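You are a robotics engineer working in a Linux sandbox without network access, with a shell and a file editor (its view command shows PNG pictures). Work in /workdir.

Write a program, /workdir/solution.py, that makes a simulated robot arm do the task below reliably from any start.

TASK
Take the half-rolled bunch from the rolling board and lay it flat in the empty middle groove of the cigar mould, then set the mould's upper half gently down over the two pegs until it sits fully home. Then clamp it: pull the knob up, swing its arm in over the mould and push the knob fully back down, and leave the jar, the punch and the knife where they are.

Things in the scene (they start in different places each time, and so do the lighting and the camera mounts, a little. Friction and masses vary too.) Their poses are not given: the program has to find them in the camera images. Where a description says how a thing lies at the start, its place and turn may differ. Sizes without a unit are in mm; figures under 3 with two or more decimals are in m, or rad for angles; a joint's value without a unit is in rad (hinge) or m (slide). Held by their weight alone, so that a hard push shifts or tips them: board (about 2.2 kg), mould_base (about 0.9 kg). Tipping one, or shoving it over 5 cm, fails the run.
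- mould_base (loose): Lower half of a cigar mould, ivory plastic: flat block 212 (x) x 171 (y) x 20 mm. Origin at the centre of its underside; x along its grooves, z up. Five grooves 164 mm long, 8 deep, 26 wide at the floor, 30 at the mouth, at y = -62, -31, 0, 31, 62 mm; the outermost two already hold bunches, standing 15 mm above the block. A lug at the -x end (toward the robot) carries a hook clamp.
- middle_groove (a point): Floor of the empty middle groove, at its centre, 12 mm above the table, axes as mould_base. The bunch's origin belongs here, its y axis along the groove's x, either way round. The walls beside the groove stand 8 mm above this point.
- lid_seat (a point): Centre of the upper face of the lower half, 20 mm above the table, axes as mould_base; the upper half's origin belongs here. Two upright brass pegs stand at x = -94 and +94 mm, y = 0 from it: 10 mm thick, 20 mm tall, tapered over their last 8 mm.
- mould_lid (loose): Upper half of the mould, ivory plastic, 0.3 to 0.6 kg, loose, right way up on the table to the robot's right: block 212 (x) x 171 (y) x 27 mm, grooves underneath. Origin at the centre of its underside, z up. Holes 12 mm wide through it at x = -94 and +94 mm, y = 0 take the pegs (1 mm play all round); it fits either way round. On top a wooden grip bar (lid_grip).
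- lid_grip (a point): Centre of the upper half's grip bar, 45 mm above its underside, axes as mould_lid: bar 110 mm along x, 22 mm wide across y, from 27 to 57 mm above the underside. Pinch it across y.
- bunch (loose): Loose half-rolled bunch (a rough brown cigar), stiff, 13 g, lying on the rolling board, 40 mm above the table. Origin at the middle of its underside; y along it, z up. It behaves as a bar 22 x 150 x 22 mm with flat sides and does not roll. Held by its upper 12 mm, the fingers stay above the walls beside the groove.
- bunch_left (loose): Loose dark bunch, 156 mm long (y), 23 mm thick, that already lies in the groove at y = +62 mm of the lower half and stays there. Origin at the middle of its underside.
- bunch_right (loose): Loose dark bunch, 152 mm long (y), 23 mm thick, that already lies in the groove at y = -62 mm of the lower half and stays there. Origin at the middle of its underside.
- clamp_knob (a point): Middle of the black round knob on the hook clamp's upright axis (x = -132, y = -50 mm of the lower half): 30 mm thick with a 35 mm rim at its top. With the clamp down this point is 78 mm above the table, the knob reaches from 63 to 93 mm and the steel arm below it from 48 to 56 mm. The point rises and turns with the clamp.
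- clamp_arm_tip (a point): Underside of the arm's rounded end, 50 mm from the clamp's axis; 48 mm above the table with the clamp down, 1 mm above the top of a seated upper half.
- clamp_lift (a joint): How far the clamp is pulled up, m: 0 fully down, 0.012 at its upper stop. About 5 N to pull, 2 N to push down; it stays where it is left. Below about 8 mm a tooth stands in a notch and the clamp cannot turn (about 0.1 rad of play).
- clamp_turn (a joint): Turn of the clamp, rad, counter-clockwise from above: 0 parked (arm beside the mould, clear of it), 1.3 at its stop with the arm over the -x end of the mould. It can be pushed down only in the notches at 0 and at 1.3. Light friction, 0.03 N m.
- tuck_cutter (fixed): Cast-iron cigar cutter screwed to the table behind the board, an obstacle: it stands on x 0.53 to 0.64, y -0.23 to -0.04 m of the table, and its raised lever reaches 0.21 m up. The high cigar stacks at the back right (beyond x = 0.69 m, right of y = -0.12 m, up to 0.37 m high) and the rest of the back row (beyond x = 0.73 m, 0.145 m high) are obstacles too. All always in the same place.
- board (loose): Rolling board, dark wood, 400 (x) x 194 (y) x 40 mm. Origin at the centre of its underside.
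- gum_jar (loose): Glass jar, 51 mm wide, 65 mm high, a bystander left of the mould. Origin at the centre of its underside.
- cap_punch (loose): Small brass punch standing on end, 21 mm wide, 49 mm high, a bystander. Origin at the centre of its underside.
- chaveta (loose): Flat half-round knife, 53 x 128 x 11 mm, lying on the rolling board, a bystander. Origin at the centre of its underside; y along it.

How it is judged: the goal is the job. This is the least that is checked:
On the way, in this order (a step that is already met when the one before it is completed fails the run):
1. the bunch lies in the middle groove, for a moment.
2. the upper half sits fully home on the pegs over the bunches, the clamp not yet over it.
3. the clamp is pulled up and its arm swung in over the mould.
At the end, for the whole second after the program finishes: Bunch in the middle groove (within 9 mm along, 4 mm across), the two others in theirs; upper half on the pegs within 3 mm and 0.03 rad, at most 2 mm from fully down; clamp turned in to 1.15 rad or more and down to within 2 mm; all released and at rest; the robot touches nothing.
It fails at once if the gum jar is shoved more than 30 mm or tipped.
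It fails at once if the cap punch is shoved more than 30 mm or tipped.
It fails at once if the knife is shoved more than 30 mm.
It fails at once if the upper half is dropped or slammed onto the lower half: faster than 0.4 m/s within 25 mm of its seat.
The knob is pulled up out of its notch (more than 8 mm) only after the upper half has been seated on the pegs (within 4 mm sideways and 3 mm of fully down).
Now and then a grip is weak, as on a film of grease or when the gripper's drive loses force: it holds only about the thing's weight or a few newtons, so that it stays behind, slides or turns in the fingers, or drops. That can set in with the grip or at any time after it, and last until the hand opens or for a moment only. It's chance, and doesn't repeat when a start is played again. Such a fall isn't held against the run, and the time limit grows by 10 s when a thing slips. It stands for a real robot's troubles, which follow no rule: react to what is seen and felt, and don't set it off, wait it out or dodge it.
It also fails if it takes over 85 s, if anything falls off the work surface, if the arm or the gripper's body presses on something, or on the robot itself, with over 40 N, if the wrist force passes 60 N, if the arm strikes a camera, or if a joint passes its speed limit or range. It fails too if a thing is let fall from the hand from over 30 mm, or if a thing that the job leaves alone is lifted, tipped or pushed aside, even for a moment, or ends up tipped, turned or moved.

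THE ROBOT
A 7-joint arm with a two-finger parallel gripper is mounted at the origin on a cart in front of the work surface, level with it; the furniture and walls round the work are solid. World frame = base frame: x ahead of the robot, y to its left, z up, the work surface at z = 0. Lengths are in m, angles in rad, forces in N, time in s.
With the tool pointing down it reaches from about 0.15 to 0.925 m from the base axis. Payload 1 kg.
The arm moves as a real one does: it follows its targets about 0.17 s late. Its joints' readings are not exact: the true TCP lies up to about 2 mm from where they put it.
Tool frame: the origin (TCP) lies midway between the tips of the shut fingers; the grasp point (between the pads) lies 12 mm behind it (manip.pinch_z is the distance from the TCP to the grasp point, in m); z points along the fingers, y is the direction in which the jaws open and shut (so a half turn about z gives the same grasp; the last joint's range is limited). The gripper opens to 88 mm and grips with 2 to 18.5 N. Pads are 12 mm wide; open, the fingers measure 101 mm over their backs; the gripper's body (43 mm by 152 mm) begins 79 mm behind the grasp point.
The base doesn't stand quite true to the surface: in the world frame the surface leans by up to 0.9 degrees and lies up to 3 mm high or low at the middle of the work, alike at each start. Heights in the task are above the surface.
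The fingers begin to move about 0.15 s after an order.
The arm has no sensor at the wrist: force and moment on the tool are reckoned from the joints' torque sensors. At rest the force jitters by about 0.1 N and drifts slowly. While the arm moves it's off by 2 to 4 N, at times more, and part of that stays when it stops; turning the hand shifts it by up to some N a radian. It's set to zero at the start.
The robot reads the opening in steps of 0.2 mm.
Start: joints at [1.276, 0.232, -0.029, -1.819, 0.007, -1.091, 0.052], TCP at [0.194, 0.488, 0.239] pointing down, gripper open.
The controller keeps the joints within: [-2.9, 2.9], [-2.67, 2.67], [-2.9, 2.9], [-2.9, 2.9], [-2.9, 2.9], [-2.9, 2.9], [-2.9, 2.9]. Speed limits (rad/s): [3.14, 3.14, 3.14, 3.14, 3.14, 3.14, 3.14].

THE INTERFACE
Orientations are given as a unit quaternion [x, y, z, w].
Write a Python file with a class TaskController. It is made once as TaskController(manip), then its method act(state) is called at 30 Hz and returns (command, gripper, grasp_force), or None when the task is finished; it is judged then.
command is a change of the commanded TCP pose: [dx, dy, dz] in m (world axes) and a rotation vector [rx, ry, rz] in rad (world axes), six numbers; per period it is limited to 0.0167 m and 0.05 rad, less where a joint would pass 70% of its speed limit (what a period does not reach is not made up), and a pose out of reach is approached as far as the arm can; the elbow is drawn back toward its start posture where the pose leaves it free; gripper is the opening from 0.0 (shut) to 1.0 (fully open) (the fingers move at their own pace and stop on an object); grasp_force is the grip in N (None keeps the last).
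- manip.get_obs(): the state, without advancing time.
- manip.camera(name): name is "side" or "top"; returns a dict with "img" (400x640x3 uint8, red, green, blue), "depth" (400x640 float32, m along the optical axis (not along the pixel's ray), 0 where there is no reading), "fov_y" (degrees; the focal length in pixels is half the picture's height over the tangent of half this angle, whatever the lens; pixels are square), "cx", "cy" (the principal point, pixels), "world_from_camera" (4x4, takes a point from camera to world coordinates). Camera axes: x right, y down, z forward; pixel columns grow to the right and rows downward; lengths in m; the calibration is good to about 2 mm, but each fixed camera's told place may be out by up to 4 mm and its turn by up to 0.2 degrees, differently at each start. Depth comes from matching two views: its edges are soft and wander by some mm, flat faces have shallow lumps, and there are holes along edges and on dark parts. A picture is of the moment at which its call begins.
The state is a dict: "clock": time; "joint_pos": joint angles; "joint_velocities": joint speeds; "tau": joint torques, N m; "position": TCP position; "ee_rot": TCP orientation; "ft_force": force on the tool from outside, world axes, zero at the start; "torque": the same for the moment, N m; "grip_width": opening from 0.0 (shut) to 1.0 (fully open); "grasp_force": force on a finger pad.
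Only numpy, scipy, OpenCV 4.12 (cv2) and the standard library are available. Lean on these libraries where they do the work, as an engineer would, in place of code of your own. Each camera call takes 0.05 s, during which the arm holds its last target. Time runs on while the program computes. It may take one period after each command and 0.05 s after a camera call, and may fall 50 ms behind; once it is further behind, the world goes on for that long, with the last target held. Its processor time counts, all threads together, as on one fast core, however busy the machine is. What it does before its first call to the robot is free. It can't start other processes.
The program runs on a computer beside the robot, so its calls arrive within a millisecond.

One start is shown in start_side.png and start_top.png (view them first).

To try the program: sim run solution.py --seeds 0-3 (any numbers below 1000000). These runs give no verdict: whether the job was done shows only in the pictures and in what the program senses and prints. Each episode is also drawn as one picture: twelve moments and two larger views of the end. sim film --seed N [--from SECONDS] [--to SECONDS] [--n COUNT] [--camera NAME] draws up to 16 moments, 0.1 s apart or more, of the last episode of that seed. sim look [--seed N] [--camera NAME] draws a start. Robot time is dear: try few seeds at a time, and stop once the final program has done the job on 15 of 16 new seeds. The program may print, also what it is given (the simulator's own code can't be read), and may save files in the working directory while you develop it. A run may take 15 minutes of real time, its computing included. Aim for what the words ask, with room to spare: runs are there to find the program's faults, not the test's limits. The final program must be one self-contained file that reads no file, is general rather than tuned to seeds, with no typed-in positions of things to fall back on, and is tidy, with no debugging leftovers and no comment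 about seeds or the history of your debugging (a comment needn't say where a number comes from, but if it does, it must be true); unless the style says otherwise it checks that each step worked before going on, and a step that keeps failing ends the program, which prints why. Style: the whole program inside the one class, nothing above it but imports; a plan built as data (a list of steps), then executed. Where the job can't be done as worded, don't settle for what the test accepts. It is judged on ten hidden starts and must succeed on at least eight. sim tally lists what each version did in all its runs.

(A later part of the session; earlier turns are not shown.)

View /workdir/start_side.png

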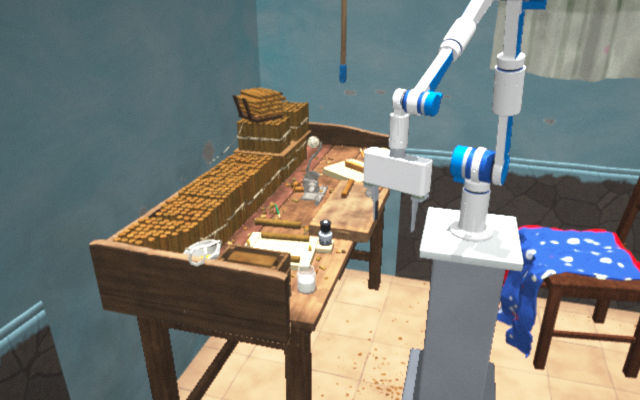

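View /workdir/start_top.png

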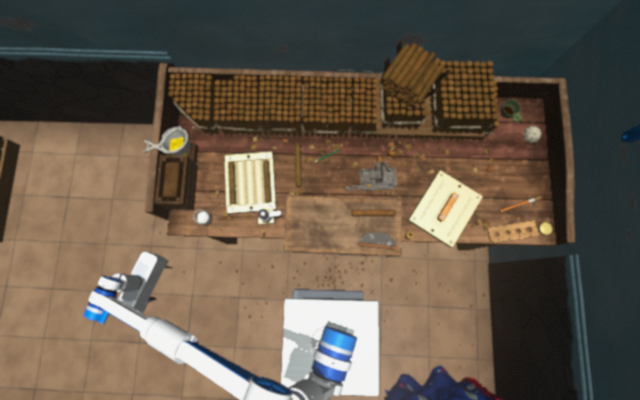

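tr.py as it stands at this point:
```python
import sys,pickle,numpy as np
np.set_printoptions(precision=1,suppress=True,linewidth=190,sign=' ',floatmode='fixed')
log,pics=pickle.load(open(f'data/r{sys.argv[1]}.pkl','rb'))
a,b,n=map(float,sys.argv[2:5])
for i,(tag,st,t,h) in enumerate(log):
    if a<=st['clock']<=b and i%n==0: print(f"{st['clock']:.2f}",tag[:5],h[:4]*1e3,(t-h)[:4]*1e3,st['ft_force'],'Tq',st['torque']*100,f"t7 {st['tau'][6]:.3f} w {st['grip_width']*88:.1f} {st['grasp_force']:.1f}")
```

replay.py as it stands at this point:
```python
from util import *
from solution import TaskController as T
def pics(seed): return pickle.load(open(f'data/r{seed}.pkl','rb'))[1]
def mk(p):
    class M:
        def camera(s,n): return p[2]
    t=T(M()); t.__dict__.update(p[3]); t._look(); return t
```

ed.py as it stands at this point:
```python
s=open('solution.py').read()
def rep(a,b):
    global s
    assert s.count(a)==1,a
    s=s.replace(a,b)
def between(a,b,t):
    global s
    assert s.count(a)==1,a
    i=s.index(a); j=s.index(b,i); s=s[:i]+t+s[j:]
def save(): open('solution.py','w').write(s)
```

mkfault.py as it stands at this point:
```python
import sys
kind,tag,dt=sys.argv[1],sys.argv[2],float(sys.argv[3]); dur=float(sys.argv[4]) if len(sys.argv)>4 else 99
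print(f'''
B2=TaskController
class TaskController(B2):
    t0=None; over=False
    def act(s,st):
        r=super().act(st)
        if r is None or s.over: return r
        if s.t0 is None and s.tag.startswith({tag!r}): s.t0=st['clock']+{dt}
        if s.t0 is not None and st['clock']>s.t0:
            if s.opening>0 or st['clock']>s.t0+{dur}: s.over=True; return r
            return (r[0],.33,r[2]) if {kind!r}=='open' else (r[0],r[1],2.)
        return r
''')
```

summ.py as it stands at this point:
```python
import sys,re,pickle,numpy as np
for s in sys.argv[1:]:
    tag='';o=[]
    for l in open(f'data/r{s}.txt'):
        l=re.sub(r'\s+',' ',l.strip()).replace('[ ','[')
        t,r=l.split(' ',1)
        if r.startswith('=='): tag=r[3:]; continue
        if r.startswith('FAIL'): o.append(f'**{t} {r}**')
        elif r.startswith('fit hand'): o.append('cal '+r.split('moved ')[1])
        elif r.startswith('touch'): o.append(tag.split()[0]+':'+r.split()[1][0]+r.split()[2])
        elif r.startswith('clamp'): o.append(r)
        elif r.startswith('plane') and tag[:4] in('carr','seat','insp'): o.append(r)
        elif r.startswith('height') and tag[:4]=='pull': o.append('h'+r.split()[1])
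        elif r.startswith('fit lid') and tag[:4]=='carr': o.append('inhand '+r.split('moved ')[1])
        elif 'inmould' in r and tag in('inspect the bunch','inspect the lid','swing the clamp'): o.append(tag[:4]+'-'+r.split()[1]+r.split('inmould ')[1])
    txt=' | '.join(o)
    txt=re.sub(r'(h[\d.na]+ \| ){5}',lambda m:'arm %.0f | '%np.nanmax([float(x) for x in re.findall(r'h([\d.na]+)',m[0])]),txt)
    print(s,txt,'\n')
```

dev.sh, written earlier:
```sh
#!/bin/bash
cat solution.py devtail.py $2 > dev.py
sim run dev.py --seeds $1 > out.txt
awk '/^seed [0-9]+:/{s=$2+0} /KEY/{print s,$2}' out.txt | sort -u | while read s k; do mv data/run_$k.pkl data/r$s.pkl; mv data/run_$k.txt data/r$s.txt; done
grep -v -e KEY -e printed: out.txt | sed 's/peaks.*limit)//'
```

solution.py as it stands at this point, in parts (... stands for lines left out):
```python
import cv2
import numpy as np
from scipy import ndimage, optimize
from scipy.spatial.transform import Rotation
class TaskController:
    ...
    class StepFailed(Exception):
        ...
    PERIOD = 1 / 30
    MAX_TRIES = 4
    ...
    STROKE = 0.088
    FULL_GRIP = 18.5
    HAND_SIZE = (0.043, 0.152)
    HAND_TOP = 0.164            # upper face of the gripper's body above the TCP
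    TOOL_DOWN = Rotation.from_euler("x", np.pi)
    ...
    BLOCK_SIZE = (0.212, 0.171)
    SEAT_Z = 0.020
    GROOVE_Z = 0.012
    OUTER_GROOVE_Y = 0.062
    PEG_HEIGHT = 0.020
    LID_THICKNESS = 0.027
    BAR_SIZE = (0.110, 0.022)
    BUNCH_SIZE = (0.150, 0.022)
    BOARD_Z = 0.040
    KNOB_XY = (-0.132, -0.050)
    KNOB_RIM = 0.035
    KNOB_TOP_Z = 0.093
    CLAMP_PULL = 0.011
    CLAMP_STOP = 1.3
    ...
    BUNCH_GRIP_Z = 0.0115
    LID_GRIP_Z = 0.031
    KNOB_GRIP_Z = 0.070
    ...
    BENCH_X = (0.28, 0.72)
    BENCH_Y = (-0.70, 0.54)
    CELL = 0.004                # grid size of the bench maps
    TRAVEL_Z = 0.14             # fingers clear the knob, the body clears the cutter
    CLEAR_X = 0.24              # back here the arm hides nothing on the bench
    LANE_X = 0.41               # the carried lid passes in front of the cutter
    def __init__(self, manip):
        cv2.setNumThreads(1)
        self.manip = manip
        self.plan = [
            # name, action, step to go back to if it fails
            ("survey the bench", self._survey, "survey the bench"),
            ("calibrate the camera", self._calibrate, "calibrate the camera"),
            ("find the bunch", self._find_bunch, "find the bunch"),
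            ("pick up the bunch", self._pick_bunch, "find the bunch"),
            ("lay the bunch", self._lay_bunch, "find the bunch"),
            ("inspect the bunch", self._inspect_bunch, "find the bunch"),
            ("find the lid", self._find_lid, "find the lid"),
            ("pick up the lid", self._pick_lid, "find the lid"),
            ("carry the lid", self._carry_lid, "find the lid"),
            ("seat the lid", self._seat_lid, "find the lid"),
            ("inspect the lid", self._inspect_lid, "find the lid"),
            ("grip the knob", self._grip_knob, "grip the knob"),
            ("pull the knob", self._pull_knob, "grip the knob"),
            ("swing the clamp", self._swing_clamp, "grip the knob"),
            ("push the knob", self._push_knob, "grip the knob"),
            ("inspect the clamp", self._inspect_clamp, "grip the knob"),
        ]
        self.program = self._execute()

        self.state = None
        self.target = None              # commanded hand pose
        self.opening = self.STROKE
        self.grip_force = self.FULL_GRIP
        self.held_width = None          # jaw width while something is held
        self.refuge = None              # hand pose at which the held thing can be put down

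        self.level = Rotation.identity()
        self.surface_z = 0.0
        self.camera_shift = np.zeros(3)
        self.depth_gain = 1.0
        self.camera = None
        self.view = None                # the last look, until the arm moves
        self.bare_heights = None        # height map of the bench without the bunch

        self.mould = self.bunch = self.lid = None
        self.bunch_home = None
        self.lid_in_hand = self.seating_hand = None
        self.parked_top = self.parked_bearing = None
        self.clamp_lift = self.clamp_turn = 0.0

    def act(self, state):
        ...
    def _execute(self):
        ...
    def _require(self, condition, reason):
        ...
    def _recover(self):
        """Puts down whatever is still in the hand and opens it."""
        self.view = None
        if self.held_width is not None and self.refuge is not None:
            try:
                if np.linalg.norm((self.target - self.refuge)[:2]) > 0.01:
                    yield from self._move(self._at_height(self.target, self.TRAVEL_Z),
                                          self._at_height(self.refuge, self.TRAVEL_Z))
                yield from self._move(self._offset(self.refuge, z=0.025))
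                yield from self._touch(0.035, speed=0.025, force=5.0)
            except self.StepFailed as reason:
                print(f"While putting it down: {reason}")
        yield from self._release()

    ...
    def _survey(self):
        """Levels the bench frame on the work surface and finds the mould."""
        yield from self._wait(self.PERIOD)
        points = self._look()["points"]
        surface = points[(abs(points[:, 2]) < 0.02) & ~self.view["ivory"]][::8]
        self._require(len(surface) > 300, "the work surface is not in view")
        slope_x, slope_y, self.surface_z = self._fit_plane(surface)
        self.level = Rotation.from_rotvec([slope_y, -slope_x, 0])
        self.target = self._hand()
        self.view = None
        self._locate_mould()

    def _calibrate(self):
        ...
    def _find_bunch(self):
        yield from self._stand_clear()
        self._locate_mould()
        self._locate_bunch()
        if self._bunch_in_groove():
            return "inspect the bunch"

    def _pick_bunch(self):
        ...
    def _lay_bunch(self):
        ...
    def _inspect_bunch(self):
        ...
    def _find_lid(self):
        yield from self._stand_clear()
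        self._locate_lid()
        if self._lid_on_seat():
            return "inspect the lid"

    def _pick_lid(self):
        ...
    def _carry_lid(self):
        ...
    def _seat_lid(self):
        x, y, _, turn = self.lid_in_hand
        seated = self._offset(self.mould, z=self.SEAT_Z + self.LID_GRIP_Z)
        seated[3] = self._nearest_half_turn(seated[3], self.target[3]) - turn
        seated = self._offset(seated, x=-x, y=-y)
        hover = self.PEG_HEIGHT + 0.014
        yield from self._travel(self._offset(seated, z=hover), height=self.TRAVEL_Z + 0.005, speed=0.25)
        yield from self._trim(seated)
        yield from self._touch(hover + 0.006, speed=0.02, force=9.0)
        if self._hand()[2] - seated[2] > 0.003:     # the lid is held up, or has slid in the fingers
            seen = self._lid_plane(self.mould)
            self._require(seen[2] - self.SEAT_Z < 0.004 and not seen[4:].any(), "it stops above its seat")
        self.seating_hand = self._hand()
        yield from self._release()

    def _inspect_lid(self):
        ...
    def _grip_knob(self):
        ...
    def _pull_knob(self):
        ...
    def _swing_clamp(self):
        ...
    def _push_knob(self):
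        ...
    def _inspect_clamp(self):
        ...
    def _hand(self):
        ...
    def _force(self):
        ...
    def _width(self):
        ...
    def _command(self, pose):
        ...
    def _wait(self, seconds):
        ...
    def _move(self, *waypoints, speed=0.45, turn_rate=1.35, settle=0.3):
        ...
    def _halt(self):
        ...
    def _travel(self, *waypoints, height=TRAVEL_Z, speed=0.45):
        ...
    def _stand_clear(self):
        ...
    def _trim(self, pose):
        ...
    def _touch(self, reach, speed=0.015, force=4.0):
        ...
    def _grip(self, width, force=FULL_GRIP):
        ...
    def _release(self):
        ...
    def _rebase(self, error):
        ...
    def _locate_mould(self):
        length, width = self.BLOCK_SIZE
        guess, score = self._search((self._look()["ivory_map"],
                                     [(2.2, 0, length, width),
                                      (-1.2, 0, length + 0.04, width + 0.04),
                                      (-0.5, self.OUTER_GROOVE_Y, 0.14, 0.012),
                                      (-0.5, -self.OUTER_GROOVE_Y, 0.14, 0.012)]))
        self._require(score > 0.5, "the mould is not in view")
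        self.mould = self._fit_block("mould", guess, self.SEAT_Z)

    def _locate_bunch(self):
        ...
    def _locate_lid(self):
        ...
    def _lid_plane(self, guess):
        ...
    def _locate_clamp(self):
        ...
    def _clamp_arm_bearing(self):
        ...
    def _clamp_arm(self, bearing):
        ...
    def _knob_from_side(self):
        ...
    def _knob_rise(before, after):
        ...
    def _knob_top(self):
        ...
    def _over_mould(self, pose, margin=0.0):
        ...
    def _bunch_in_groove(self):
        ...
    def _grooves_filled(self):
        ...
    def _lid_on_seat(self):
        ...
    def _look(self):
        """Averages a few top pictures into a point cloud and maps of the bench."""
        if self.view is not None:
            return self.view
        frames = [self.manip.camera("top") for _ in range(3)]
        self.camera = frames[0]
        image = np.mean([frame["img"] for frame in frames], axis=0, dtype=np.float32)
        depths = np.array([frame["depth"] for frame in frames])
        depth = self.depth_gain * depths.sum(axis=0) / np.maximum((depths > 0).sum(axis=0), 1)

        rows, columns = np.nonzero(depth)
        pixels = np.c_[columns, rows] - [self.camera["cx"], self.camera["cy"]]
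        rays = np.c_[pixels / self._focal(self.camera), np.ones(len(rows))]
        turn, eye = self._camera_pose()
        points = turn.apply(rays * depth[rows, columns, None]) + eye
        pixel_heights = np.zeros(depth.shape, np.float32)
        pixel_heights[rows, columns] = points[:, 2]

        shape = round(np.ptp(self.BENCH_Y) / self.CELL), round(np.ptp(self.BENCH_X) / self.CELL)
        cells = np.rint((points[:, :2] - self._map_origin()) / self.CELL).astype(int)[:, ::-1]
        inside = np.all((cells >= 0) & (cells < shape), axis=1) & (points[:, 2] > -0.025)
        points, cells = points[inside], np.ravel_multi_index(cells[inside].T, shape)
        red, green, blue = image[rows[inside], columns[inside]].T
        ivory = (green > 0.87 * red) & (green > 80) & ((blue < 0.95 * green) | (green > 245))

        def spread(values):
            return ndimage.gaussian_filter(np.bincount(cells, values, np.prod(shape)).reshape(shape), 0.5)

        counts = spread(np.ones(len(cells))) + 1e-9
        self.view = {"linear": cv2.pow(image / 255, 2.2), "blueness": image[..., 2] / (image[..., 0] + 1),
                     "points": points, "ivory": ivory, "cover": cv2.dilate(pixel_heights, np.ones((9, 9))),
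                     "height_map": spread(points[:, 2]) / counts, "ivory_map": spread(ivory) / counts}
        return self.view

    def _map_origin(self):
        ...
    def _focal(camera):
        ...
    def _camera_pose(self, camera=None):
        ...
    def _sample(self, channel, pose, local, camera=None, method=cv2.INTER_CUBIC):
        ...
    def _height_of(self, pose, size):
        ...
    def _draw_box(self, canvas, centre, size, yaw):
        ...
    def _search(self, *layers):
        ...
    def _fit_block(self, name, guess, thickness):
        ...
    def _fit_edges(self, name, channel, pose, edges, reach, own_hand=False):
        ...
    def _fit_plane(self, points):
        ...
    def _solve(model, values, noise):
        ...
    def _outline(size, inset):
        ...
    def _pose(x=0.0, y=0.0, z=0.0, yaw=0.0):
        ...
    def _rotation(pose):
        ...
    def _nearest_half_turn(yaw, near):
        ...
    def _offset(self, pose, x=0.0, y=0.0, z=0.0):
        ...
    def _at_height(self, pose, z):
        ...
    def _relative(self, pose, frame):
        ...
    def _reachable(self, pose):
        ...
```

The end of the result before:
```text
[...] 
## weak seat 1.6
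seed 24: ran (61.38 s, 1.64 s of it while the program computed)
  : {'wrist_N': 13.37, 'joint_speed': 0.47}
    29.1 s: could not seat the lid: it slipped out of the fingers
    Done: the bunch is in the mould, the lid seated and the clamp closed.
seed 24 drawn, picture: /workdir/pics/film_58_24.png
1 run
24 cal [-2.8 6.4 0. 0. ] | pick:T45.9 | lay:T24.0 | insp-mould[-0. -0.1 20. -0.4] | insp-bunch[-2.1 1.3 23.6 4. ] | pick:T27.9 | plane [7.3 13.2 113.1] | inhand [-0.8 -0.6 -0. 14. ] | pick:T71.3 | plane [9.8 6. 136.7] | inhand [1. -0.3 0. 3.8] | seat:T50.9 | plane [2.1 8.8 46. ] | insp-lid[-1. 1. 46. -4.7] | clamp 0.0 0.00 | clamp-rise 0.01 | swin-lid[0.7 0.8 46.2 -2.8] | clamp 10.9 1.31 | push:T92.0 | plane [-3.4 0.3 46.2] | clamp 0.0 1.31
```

```bash
cd /workdir; sed -n '/== seat/,/== seat/p' data/r24.txt | head -24; python3 tr.py 23 23.2 27 12; python3 tr.py 23 31.2 34 3; echo; python3 tr.py 24 28 29.4 3; echo; python3 tr.py 30 13.5 15 3
cat > e10.py <<'E'
from replay import *
import sys
tl=[]
for s,tags in ((23,('calib','carry','inspect the lid')),(20,('calib','carry','inspect the lid')),(24,('find the lid','carry'))):
    for p in pics(s):
        if p[0].startswith(tags): tl.append(cv2.resize(p[2]['img'][125:255,200:360,::-1],None,fx=4,fy=4,interpolation=cv2.INTER_CUBIC))
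cv2.imwrite('a.png',np.vstack([np.hstack(tl[i:i+3]) for i in (0,3,6)]))
E
python3 e10.py
```

View /workdir/a.png

```text
27.3 == seat the lid
29.6 == find the lid
31.1   search 1.77
31.1   plane [-114.1  -17.4   69.6]
31.1   fit lid [537.8 270.7  70.3 137.7 113.6 -17.3] moved [ -6.4  -0.2   0.  -36.8] inmould [ -7.7 -39.7  70.3  94.9]
31.1 == pick up the lid
34.3   touch True 71.3 [-1.8  1.2  6. ]
35.2   grip 21.9 18.5
36.1 == carry the lid
38.1   plane [  9.8   6.  136.7]
38.1   fit lid [411.2  71.1 136.7   4.   -1.7   0. ] moved [ 1.  -0.3  0.   3.8] 
38.1   search 0.91
38.1   fit mould [545.1 310.9  20.   42.2   0.    0. ] moved [ -3.   -0.8   0.  -45.1] inmould [ 1.3  0.2 20.  -0.6]
38.1   height 32.3
38.1   height 30.9
38.1   height 32.6
38.1   height 31.3
38.1   height 29.5
38.1   height 33.0
38.1 == seat the lid
23.36 pick  [ 506.8 -372.8   31.8 -346.2] [ 0.0 -0.3 -0.4  0.1] [-2.4 -2.7 -1.3] Tq [-14.0   3.5  20.8] t7 0.283 w 21.9 18.5
23.76 pick  [ 506.7 -372.3   31.9 -346.1] [ 0.2 -0.8  6.0  0.0] [-1.9 -2.5 -4.4] Tq [-15.1   1.3  15.2] t7 0.217 w 21.9 18.5
24.16 pick  [ 506.3 -372.1   62.0 -346.1] [ 0.5 -1.0 26.1 -0.1] [-2.4 -2.6 -4.0] Tq [ 3.4 -4.2 21.7] t7 0.287 w 21.9 18.5
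24.56 pick  [ 507.3 -372.9  112.2 -346.1] [-0.5 -0.3  7.8 -0.0] [-2.2 -3.6 -4.3] Tq [-5.9  2.4 10.6] t7 0.149 w 21.9 18.5
24.96 carry [ 499.2 -373.0  120.9 -308.2] [-34.8  -0.2  -0.9 113.7] [-1.5 -3.1 -3.3] Tq [ 16.4 -14.9  17.0] t7 0.074 w 21.9 18.5
25.36 carry [ 423.1 -371.3  121.3  -53.1] [-13.1  12.8  -1.3  53.1] [-1.4 -3.6 -3.3] Tq [ 15.4   7.0   4.8] t7 -0.017 w 21.9 18.5
25.76 carry [ 410.7 -327.9  120.8   -1.6] [-0.7 37.5 -0.8  1.6] [-2.2 -3.8 -3.2] Tq [13.6 -5.1 32.8] t7 0.397 w 21.9 18.5
26.16 carry [ 411.1 -236.4  121.0    0.3] [-1.1 52.4 -1.0 -0.3] [-2.4 -3.8 -4.7] Tq [-9.6 -2.9 35.9] t7 0.447 w 21.9 18.5
26.56 carry [ 411.0 -121.4  121.1    0.8] [-1.0 53.9 -1.1 -0.8] [-1.5 -2.1 -4.1] Tq [ 0.6 -1.1 23.4] t7 0.311 w 21.9 2.0
26.96 carry [410.7 -12.8 121.2   1.9] [-0.7 40.9 -1.2 -1.9] [-2.6 -1.4 -4.3] Tq [-2.5 -4.2 46.8] t7 0.531 w 21.9 2.0
31.20 seat  [ 552.3  309.2   85.8 -343.1] [-0.2 -0.6 -0.8  0.0] [-2.5 -3.2 -2.2] Tq [ 32.7 -15.7  15.7] t7 0.111 w 21.9 2.0
31.30 seat  [ 552.3  309.0   85.8 -343.1] [-0.2 -0.5 -1.4 -0.0] [-2.5 -3.2 -2.3] Tq [ 30.0 -14.2  18.3] t7 0.107 w 21.9 2.0
31.40 seat  [ 552.3  308.9   85.6 -343.1] [-0.2 -0.4 -3.3  0.0] [-2.6 -3.2 -2.3] Tq [ 29.3 -15.8  18.3] t7 0.117 w 21.9 2.0
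31.50 seat  [ 552.5  309.1   84.7 -343.1] [-0.4 -0.5 -4.4  0.0] [-2.8 -3.2 -2.4] Tq [ 28.7 -14.9  22.7] t7 0.157 w 21.9 2.0
31.60 seat  [ 552.8  309.3   83.1 -343.1] [-0.7 -0.8 -4.8 -0.0] [-2.4 -3.3 -2.7] Tq [ 23.8 -13.7  15.8] t7 0.099 w 21.9 2.0
31.70 seat  [ 552.6  309.2   81.0 -343.1] [-0.5 -0.7 -4.7 -0.0] [-2.4 -3.6 -2.8] Tq [ 23.3 -10.9  12.4] t7 0.058 w 21.9 2.0
31.80 seat  [ 552.4  309.1   78.9 -343.1] [-0.4 -0.5 -4.6 -0.0] [-2.5 -3.8 -3.1] Tq [19.5 -9.4 10.7] t7 0.057 w 21.9 2.0
31.90 seat  [ 552.4  309.0   76.9 -343.1] [-0.3 -0.5 -4.5 -0.0] [-2.1 -3.8 -3.3] Tq [15.5 -6.9  6.3] t7 0.008 w 21.9 2.0
32.00 seat  [ 552.5  309.0   74.9 -343.1] [-0.4 -0.4 -4.6  0.0] [-2.2 -3.7 -3.3] Tq [ 11.6 -10.2  11.1] t7 0.049 w 21.9 2.0
32.10 seat  [ 552.4  309.0   72.9 -343.2] [-0.4 -0.4 -4.6  0.1] [-2.4 -4.0 -3.2] Tq [ 15.1 -10.8  12.1] t7 0.063 w 21.9 2.0
32.20 seat  [ 552.4  308.9   70.9 -343.2] [-0.3 -0.4 -4.5  0.1] [-2.9 -3.4 -3.3] Tq [ 12.5 -12.8  25.6] t7 0.209 w 21.9 2.0
32.30 seat  [ 552.4  308.9   68.9 -343.2] [-0.4 -0.4 -4.5  0.1] [-3.1 -3.1 -3.5] Tq [  7.4 -11.5  29.5] t7 0.237 w 21.9 2.0
32.40 seat  [ 552.4  308.9   66.9 -343.2] [-0.3 -0.4 -4.5  0.1] [-3.0 -3.4 -3.3] Tq [ 11.8 -13.8  28.0] t7 0.220 w 21.9 2.0
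32.50 seat  [ 552.4  308.9   64.9 -343.1] [-0.3 -0.4 -4.5  0.0] [-2.9 -3.4 -3.2] Tq [ 11.6 -14.0  26.7] t7 0.201 w 21.9 2.0
32.60 seat  [ 552.4  308.9   62.9 -343.0] [-0.3 -0.4 -4.6 -0.1] [-3.5 -3.7 -3.0] Tq [ 13.3 -17.6  37.0] t7 0.324 w 21.9 2.0
32.70 seat  [ 552.4  308.9   60.9 -343.1] [-0.3 -0.3 -4.5  0.0] [-3.5 -3.7 -3.2] Tq [ 10.2 -17.9  36.7] t7 0.308 w 21.9 2.0
32.80 seat  [ 552.1  309.1   58.8 -343.0] [-0.0 -0.5 -4.5 -0.1] [-3.5 -3.4 -3.1] Tq [ 12.6 -10.2  30.3] t7 0.261 w 21.9 2.0
32.90 seat  [ 552.1  309.2   56.8 -342.7] [-0.0 -0.6 -4.5 -0.4] [-3.8 -3.9 -2.9] Tq [ 18.2 -13.1  32.3] t7 0.262 w 21.9 2.0
33.00 seat  [ 552.4  309.1   56.1 -342.8] [-0.3 -0.6 -5.8 -0.3] [-6.0 -4.9  3.9] Tq [-6.1 28.2 29.5] t7 0.217 w 21.9 2.0
33.10 seat  [ 553.4  308.9   54.7 -343.5] [-1.3 -0.3 -6.4  0.4] [-4.8 -5.3  4.1] Tq [-14.6  19.6  22.8] t7 0.157 w 22.1 2.0
33.20 seat  [ 553.9  308.7   52.5 -344.0] [-1.9 -0.1 -6.2  0.9] [-3.7 -4.9  3.9] Tq [-19.2   7.6  21.9] t7 0.138 w 22.1 2.0
33.30 seat  [ 553.9  308.7   50.1 -344.1] [-1.9 -0.1 -5.8  1.0] [-2.6 -4.6  4.5] Tq [-9.1 -4.1 13.2] t7 0.073 w 22.1 2.0
33.40 seat  [ 553.6  308.8   47.7 -343.9] [-1.5 -0.3 -5.4  0.8] [-2.3 -4.0  4.1] Tq [-15.0  -4.8  16.4] t7 0.119 w 22.1 2.0
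33.50 seat  [ 553.6  308.8   47.3 -343.5] [-1.5 -0.3  0.0  0.4] [-4.9 -5.3 13.8] Tq [-31.4  40.4  13.8] t7 0.077 w 21.9 26.6
33.60 seat  [ 553.6  308.8   47.3 -343.4] [-1.5 -0.3  0.0  0.3] [-2.7 -4.6  8.8] Tq [-19.8   6.1  13.7] t7 0.089 w 21.9 26.3
33.70 seat  [ 553.6  310.7   47.5 -343.2] [-1.5 -2.1 -0.2  0.1] [-0.4 -0.6  3.0] Tq [ 51.4 -29.2   8.7] t7 0.018 w 30.6 1.3
33.80 seat  [ 553.0  311.1   47.5 -341.8] [-1.0 -2.5 -0.2 -1.3] [-0.6 -1.1  2.7] Tq [ 45.0 -28.4   9.2] t7 0.032 w 40.5 1.5
33.90 seat  [ 552.6  310.8   47.5 -341.3] [-0.6 -2.3 -0.2 -1.8] [-0.4 -1.2  2.2] Tq [ 35.1 -27.0   8.1] t7 0.017 w 41.9 1.3
34.00 inspe [ 552.4  310.6   47.5 -341.0] [-0.4 -2.1  5.3 -2.1] [-0.1 -1.8  1.9] Tq [ 28.3 -27.6   4.3] t7 -0.023 w 42.1 1.2

28.04 seat  [ 413.0   75.0  144.5    0.1] [  6.9  13.5   0.5   2.0] [-0.5  0.4 -3.9] Tq [ -1.2   9.2 -10.0] t7 -0.023 w 21.9 18.5
28.14 seat  [416.1  80.7 146.3  -1.4] [10.8 20.5 -1.3  5.1] [-0.2  1.0 -4.2] Tq [  1.4   3.0 -19.8] t7 -0.104 w 21.9 18.5
28.24 seat  [421.5  89.9 146.3  -1.2] [14.2 26.9 -1.3  6.6] [-0.0  0.8 -5.1] Tq [ -2.0  -9.1 -17.4] t7 -0.115 w 21.9 18.5
28.34 seat  [ 428.7  103.3  146.1    1.9] [16.9 31.3 -1.1  5.7] [-0.2  1.6 -5.3] Tq [  1.9 -11.6 -26.9] t7 -0.213 w 21.9 18.5
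28.44 seat  [ 437.6  119.4  145.9    5.0] [19.1 34.9 -0.9  5.0] [-0.3  0.3 -4.4] Tq [-1.6  2.7 -7.8] t7 -0.011 w 21.9 18.5
28.54 seat  [ 447.7  137.5  145.8    7.8] [20.7 37.7 -0.8  4.7] [-0.1  1.2 -5.1] Tq [  1.9  -8.6 -20.1] t7 -0.131 w 21.9 18.5
28.64 seat  [ 458.7  157.2  145.8   10.4] [21.6 39.4 -0.8  4.6] [ 0.9  1.3 -5.2] Tq [  3.5 -13.2 -23.7] t7 -0.151 w 21.9 18.5
28.74 seat  [ 470.3  177.9  145.7   13.2] [21.9 39.8 -0.7  4.4] [-0.3  0.7 -5.3] Tq [  1.3 -13.0 -11.9] t7 -0.062 w 21.9 18.5
28.84 seat  [ 482.1  199.2  145.6   15.9] [21.5 38.9 -0.6  4.1] [ 1.0  1.5 -4.3] Tq [  5.9  -2.6 -23.0] t7 -0.165 w 21.9 18.5
28.94 seat  [ 493.7  220.2  145.6   18.7] [20.4 36.7 -0.6  3.6] [ 0.3  0.1 -4.5] Tq [ 2.3 -3.9 -3.5] t7 0.050 w 21.9 18.5
29.04 seat  [ 505.1  240.5  145.7   21.1] [18.4 33.2 -0.7  3.2] [-0.6  1.3 -3.6] Tq [  5.4   2.6 -16.1] t7 -0.106 w 21.9 2.0
29.14 seat  [ 515.9  259.2  146.1   23.6] [13.1 24.3 -1.1  1.9] [ 0.2  0.2 -0.8] Tq [  0.6 -12.2  -3.7] t7 0.028 w 11.5 0.0
29.24 seat  [ 525.6  275.8  147.1   26.1] [ 3.4  7.6 -2.1 -0.6] [-0.3  1.6  0.1] Tq [  6.3  -0.4 -14.0] t7 -0.064 w 1.4 0.0
29.34 seat  [ 528.7  283.3  146.6   28.0] [ 0.3  0.1 -1.6 -2.5] [-0.1  0.9 -0.3] Tq [ 3.4 -4.1 -9.3] t7 -0.036 w 4.5 0.0

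13.57 lay t [566.5 318.9  27.6 -43.7] [-0.6 -0.6  0.0 -0.1] [-0.8  0.2  5.3] Tq [-6.2 18.8 -5.2] t7 -0.137 w 21.2 14.0
13.68 lay t [567.1 319.2  27.6 -43.7] [-1.2 -0.9  0.5 -0.1] [ 0.1  0.7  3.7] Tq [-8.8 10.5 -9.7] t7 -0.156 w 21.2 14.0
13.78 lay t [567.0 319.1  27.6 -43.7] [-1.0 -0.8  0.5 -0.0] [ 0.8  0.9  1.7] Tq [ -5.0  -2.5 -10.0] t7 -0.167 w 21.2 14.0
13.88 lay t [566.3 318.7  27.6 -43.8] [-0.3 -0.4  0.5  0.0] [ 1.1  0.8  1.3] Tq [ -5.9   0.4 -15.5] t7 -0.221 w 21.2 14.0
13.97 lay t [565.9 318.5  27.6 -43.9] [ 0.1 -0.2  0.5  0.1] [ 0.5  1.1  0.1] Tq [-4.6  2.7 -6.9] t7 -0.123 w 21.9 0.0
14.07 lay t [565.5 318.4  27.6 -43.8] [ 0.5 -0.1  0.5 -0.0] [ 0.4  1.0 -0.4] Tq [-12.8   2.6  -5.2] t7 -0.131 w 35.3 0.0
14.18 lay t [565.4 318.4  27.7 -43.7] [ 0.5 -0.1  0.4 -0.1] [ 0.3  0.8 -0.1] Tq [-7.1  2.7 -5.0] t7 -0.098 w 40.5 0.0
14.28 inspe [565.7 318.5  28.0 -43.7] [ 0.3 -0.2  0.7 -0.1] [ 0.2  0.6 -0.2] Tq [-7.4  1.7 -2.0] t7 -0.099 w 41.2 0.0
14.38 inspe [565.8 318.5  28.3 -43.7] [ 0.2 -0.2  9.6 -0.1] [ 0.4  0.5 -0.2] Tq [-5.2  2.0 -6.2] t7 -0.116 w 41.2 0.0
14.47 inspe [565.4 318.3  31.3 -43.7] [ 0.5 -0.0 24.9 -0.0] [ 0.9  0.9 -0.5] Tq [ -7.1   5.9 -15.5] t7 -0.230 w 41.2 0.0
14.57 inspe [565.4 318.2  42.1 -43.8] [ 0.6  0.0 38.1 -0.0] [ 0.6  0.9 -0.6] Tq [ -9.1   5.0 -10.5] t7 -0.168 w 41.2 0.0
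14.68 inspe [565.9 318.5  60.9 -43.8] [ 0.0 -0.2 43.9  0.0] [ 0.5  0.7 -0.3] Tq [-6.5  4.1 -8.5] t7 -0.142 w 41.2 0.0
14.78 inspe [566.4 318.8  84.2 -43.8] [-4.2 -0.5 41.2  0.0] [ 0.9  0.8 -1.0] Tq [-25.8   7.5 -15.7] t7 -0.213 w 41.2 0.0
14.88 inspe [566.3 319.1 107.5 -44.3] [-18.8  -0.8  30.1   0.5] [ 0.8  0.1 -0.9] Tq [-22.7   4.9 -11.2] t7 -0.172 w 41.2 0.0
14.97 inspe [560.8 319.5 126.9 -44.5] [-38.6  -1.2  13.1   0.7] [ 1.6  0.7 -0.6] Tq [-25.9   4.8 -19.1] t7 -0.097 w 41.2 0.0
```

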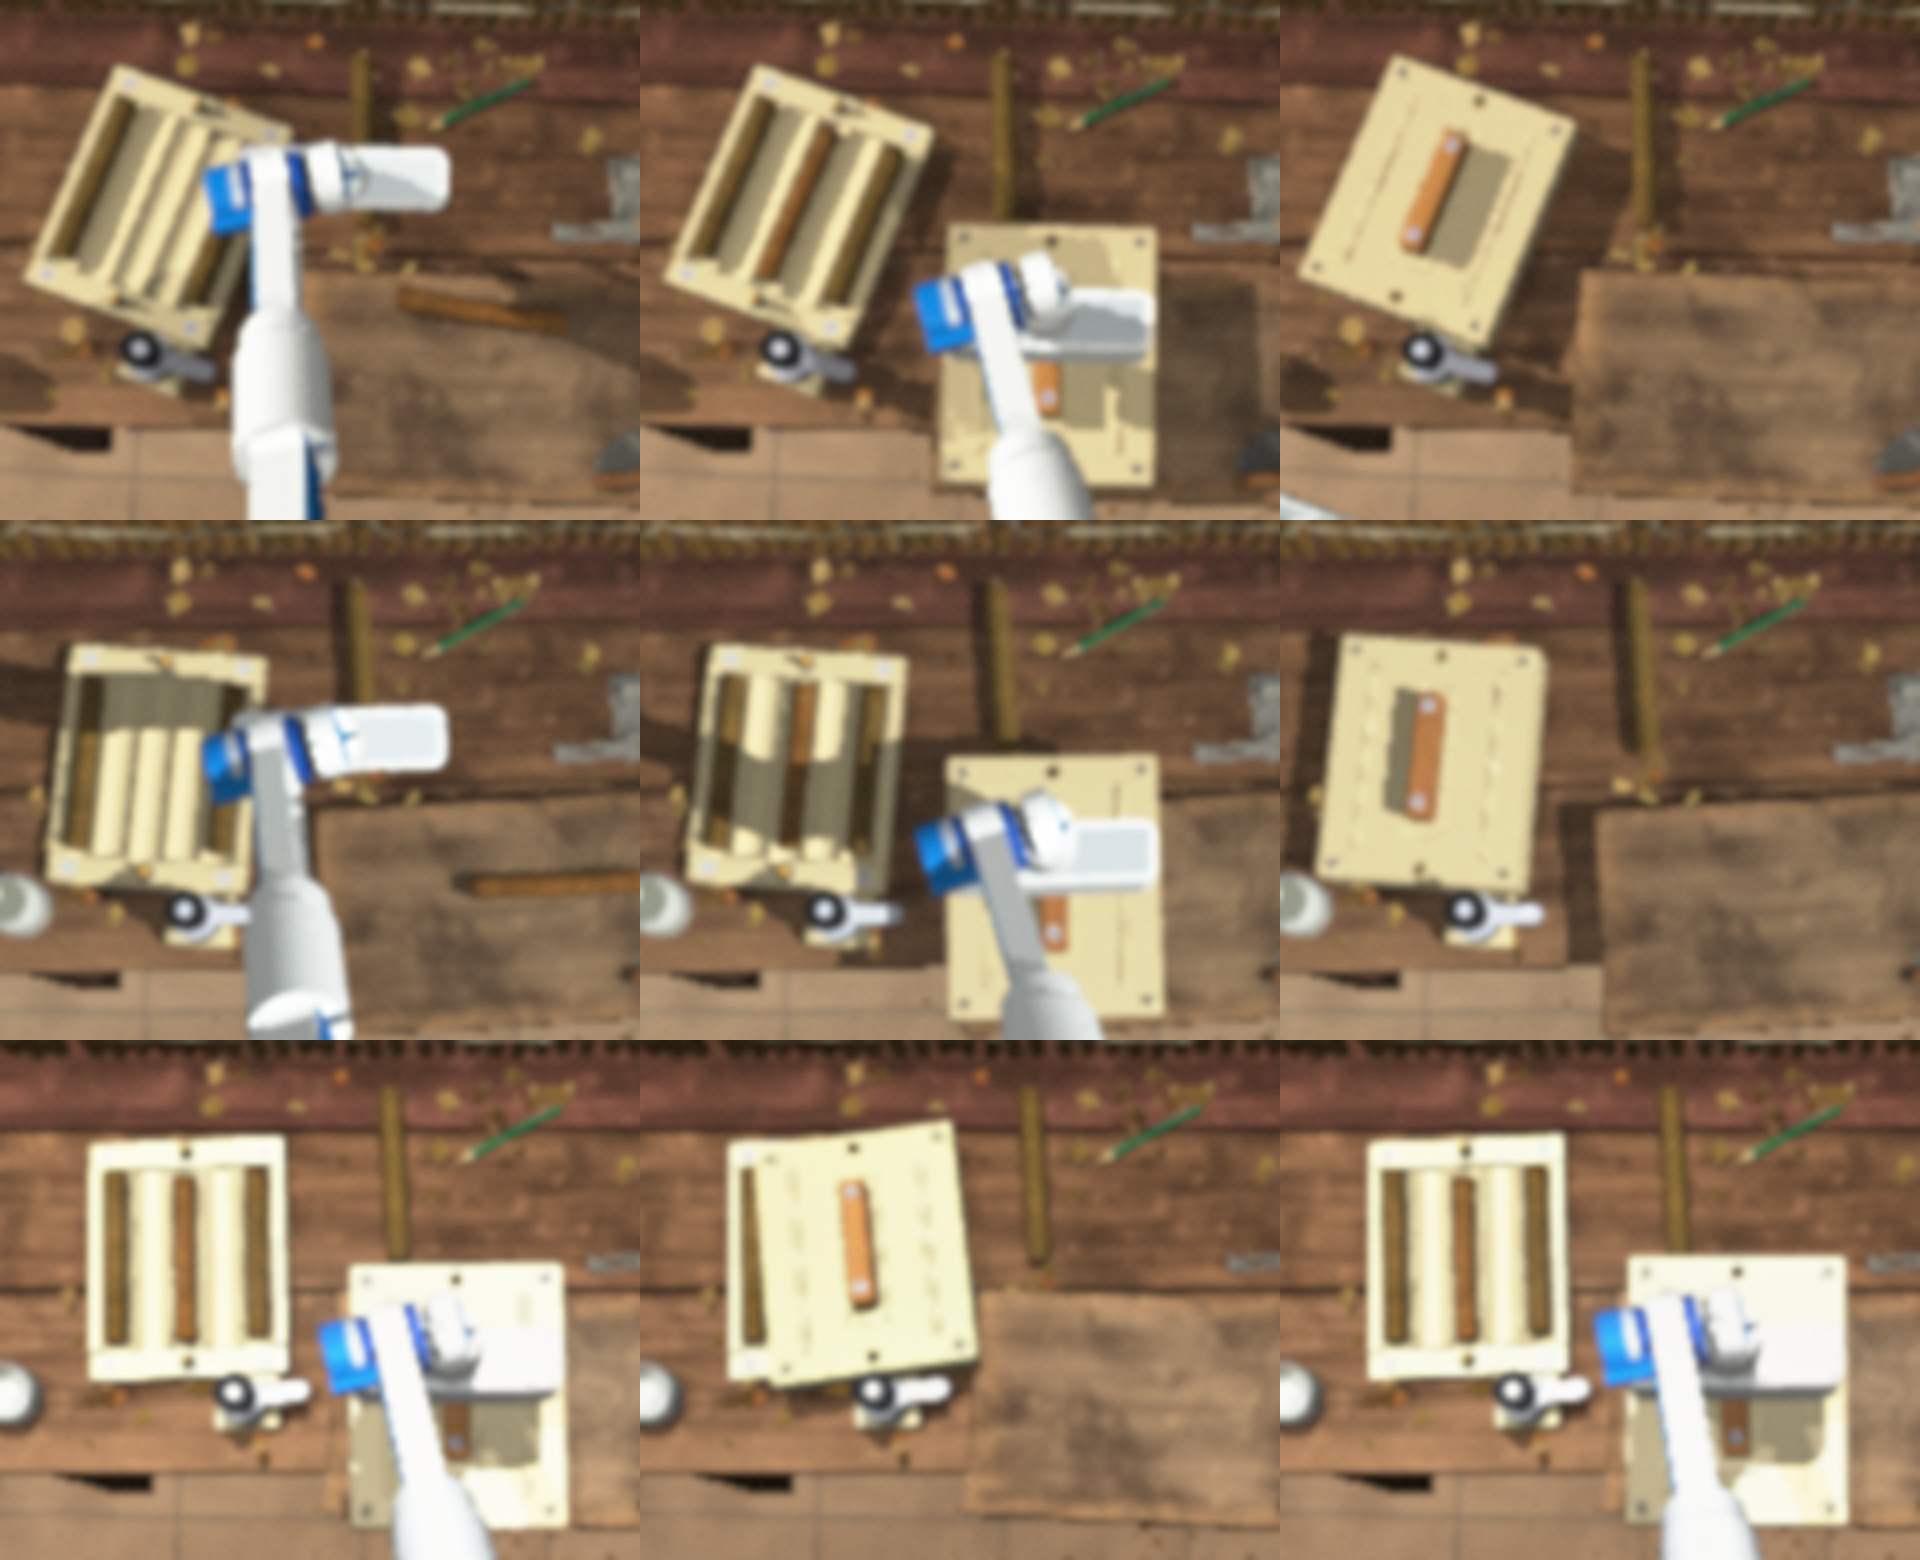

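```bash
cd /workdir; grep 'fit mould' data/r20.txt data/r23.txt; python3 - <<'E'
from ed import *
rep('''        self._locate_mould()
        self._require(self._grooves_filled()''','''        if self.mould_in_doubt:         # otherwise keep the fit made without the lid's shadow
            self._locate_mould()
        self._require(self._grooves_filled()''')
rep('''        self.view = None
        if self.held_width is not None and self.refuge''','''        self.view = None
        self.mould_in_doubt = True
        if self.held_width is not None and self.refuge''')
rep('''        self.mould = self._fit_block("mould", guess, self.SEAT_Z)
''','''        self.mould = self._fit_block("mould", guess, self.SEAT_Z)
        self.mould_in_doubt = False
''')
rep("        self.bunch_home = None\n","        self.mould_in_doubt = True\n        self.bunch_home = None\n")
rep("        self.seating_hand = self._hand()\n","        yield from self._move(self._offset(self.target, z=0.0007), settle=0.15)     # stop pressing\n        self.seating_hand = self._hand()\n")
rep("green > 80","green > 60")
rep("self._offset(self.refuge, z=0.025)","self._offset(self.refuge, z=0.030)")
rep("self._touch(0.035, speed=0.025","self._touch(0.040, speed=0.025")
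save()
E
f(){ s=$1; shift; python3 mkfault.py "$@" > x_f.py; echo "## $@"; ./dev.sh $s x_f.py; python3 summ.py $s; }
f 34 open lay 0.9 .25; f 41 open lay 1.35 .25; f 32 open carry 2.2 .25; f 37 open swing 1.0 .3;  f 29 open carry 1.1 .25; f 45 open seat 1.0 .25
```

```text
data/r20.txt:0.0   fit mould [532.4 308.1  20.  -85.6   0.    0. ] moved [-3.6 -0.3  0.   1.7] 
data/r20.txt:4.6   fit mould [532.5 311.2  20.  -85.7   0.    0. ] moved [-3.4 -1.1  0.   1.6] inmould [-0.1  3.1 20.  -0.1]
data/r20.txt:14.3   fit mould [530.3 309.8  20.  -85.5   0.    0. ] moved [-5.8  1.3  0.   1.8] inmould [-0.6 -0.  20.   0.2]
data/r20.txt:14.3   fit mould [530.3 309.8  20.  -85.5   0.    0. ] moved [-5.8  1.3  0.   1.8] inmould [ 0.  0. 20.  0.]
data/r20.txt:25.1   fit mould [531.3 309.4  20.  -88.8   0.    0. ] moved [-0.4 -2.6  0.  -1.5] inmould [ 1.  -0.3 20.  -3.3]
data/r23.txt:0.0   fit mould [ 556.   306.8   20.  -336.2    0.     0. ] moved [ 0.4 -1.1  0.  12.9] 
data/r23.txt:4.7   fit mould [ 553.7  309.2   20.  -335.9    0.     0. ] moved [-2.6  0.3  0.  13.1] inmould [-3.   1.5 20.   0.2]
data/r23.txt:17.7   fit mould [ 553.5  309.2   20.  -336.3    0.     0. ] moved [-2.7  0.2  0.  12.8] inmould [-0.  -0.  20.  -0.3]
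data/r23.txt:28.1   fit mould [ 553.6  309.2   20.  -335.7    0.     0. ] moved [-2.7  0.3  0.  13.4] inmould [ 0.   0.  20.   0.6]
## open lay 0.9 .25
seed 34: ran (64.14 s, 1.64 s of it while the program computed)
  : {'wrist_N': 28.41, 'joint_speed': 0.39}
    11.9 s: could not lay the bunch: it slipped out of the fingers
    16.6 s: could not pick up the bunch: the hand ran into something
    Done: the bunch is in the mould, the lid seated and the clamp closed.
seed 34 drawn, picture: /workdir/pics/film_59_34.png
1 run
34 cal [-2.1 -3.8 -0. 0. ] | pick:T36.3 | pick:T20.6 | pick:T1.1 | lay:T25.5 | insp-mould[0.1 2.3 20. -5.4] | insp-bunch[-2.2 -1.5 23.1 -4.8] | pick:T26.4 | plane [21.8 4.5 115.9] | inhand [0.1 -0.2 0. 3.8] | seat:T53.0 | plane [-1.7 -16.4 47.5] | insp-lid[-0.1 0.5 47.5 -1.3] | clamp 0.0 0.00 | clamp-rise 0.011 | swin-lid[1.4 0.9 47.4 -4.4] | clamp 9.1 1.30 | push:T94.0 | plane [-1.8 -14.1 47.8] | clamp 0.0 1.29 

## open lay 1.35 .25
seed 41: ran (34.14 s, 0.97 s of it while the program computed)
  : {'wrist_N': 43.05, 'joint_speed': 0.33}
    12.3 s: could not lay the bunch: it slipped out of the fingers
    17.3 s: could not pick up the bunch: the hand ran into something
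    22.3 s: could not pick up the bunch: the hand ran into something
    27.4 s: could not pick up the bunch: the hand ran into something
    32.4 s: could not pick up the bunch: the hand ran into something
    Stopped after 4 tries to pick up the bunch: the hand ran into something
seed 41 drawn, picture: /workdir/pics/film_60_41.png
1 run
41 cal [-1.9 1.1 -0. 0. ] | pick:T33.8 | pick:T35.2 | pick:T35.2 | pick:T35.1 | pick:T33.1 

## open carry 2.2 .25
seed 32: ran (57.91 s, 1.52 s of it while the program computed)
  : {'wrist_N': 13.74, 'joint_speed': 0.58}
    26.9 s: could not carry the lid: it slipped out of the fingers
    Done: the bunch is in the mould, the lid seated and the clamp closed.
seed 32 drawn, picture: /workdir/pics/film_61_32.png
1 run
32 cal [1.8 7.1 -0. 0. ] | pick:T35.5 | lay:T23.8 | insp-mould[-0.1 0. 20. -0.3] | insp-bunch[-1.2 1.6 23.3 2.4] | pick:T28.2 | pick:T66.9 | plane [6. -0.6 116.8] | inhand [-0.4 0.4 -0. -2.7] | seat:T51.1 | plane [8.9 12.5 46.8] | insp-lid[-0.2 0.7 46.8 1.7] | clamp 0.0 0.00 | clamp-rise 0.01 | swin-lid[0.5 0.7 47.1 -5.4] | clamp 11.0 1.27 | push:T92.3 | plane [2.4 3.8 47.3] | clamp 0.0 1.27 

## open swing 1.0 .3
seed 37: ran (53.78 s, 1.72 s of it while the program computed)
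  : {'wrist_N': 14.36, 'joint_speed': 0.42}
    17.4 s: could not inspect the bunch: it is not in the middle groove
    Done: the bunch is in the mould, the lid seated and the clamp closed.
seed 37 drawn, picture: /workdir/pics/film_62_37.png
1 run
37 cal [4.4 2.4 0. 0. ] | pick:T30.2 | lay:T23.9 | insp-mould[0.1 0. 20. 0. ] | insp-bunch[0.5 0.1 27.2 2.1] | **17.4 FAIL it is not in the middle groove** | insp-mould[0. 0. 20. 0.] | insp-bunch[0.6 0.2 26.6 2.3] | pick:T28.6 | plane [4.7 8.2 118. ] | inhand [-0.4 0. 0. 3.3] | seat:T51.4 | plane [-0.9 10.9 47.1] | insp-lid[0.2 0.4 47.1 -0.5] | clamp 0.0 0.00 | clamp-rise 0.01 | swin-lid[0.9 0.9 47.3 0. ] | clamp 10.8 1.27 | push:T92.6 | plane [-8.3 2.7 47. ] | clamp 0.0 1.27 

## open carry 1.1 .25
seed 29: ran (65.96 s, 1.68 s of it while the program computed)
  : {'wrist_N': 16.1, 'joint_speed': 0.48}
    24.9 s: could not carry the lid: it slipped out of the fingers
    33.3 s: could not carry the lid: it has slid or turned in the fingers
    Done: the bunch is in the mould, the lid seated and the clamp closed.
seed 29 drawn, picture: /workdir/pics/film_63_29.png
1 run
29 cal [-1.7 1.9 -0. 0. ] | pick:T42.0 | lay:T25.0 | insp-mould[0. 0. 20. 0.1] | insp-bunch[-1.9 0.6 23.2 9.7] | pick:T27.3 | pick:T72.7 | plane [29.8 -0.5 101.5] | **33.3 FAIL it has slid or turned in the fingers** | carry:T86.2 | pick:T66.7 | plane [16. -7.8 116.1] | inhand [0.1 0.4 0. -1.3] | seat:T52.2 | plane [14.6 -5.7 46.6] | insp-lid[-2.1 -0.5 46.6 -0.5] | clamp 0.0 0.00 | clamp-rise 0.01 | swin-lid[-1.2 -0. 46.5 -4.1] | clamp 11.0 1.28 | push:T92.9 | plane [9.8 1.8 46.8] | clamp 0.0 1.28 

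## open seat 1.0 .25
seed 45: ran (60.91 s, 1.57 s of it while the program computed)
  : {'wrist_N': 14.15, 'joint_speed': 0.6}
    28.9 s: could not seat the lid: it slipped out of the fingers
    Done: the bunch is in the mould, the lid seated and the clamp closed.
seed 45 drawn, picture: /workdir/pics/film_64_45.png
1 run
45 cal [5. -2.6 -0. 0. ] | pick:T41.0 | lay:T24.7 | insp-mould[-0. 0.1 20. -0.1] | insp-bunch[-0.5 0.3 24.1 5. ] | pick:T27.0 | plane [2.1 16. 117.1] | inhand [0.7 0.4 -0. 3.2] | pick:T75.4 | plane [-2.4 21.6 137. ] | inhand [0.7 0.6 0. -0.6] | seat:T51.9 | plane [7.3 4.9 47.1] | insp-lid[-0.8 -0.1 47.1 4.2] | clamp 0.0 0.00 | clamp-rise 0.01 | swin-lid[-0. 0.4 46.9 -0.5] | clamp 9.5 1.30 | push:T93.2 | plane [5.8 3.7 46.8] | clamp 0.0 1.28
```

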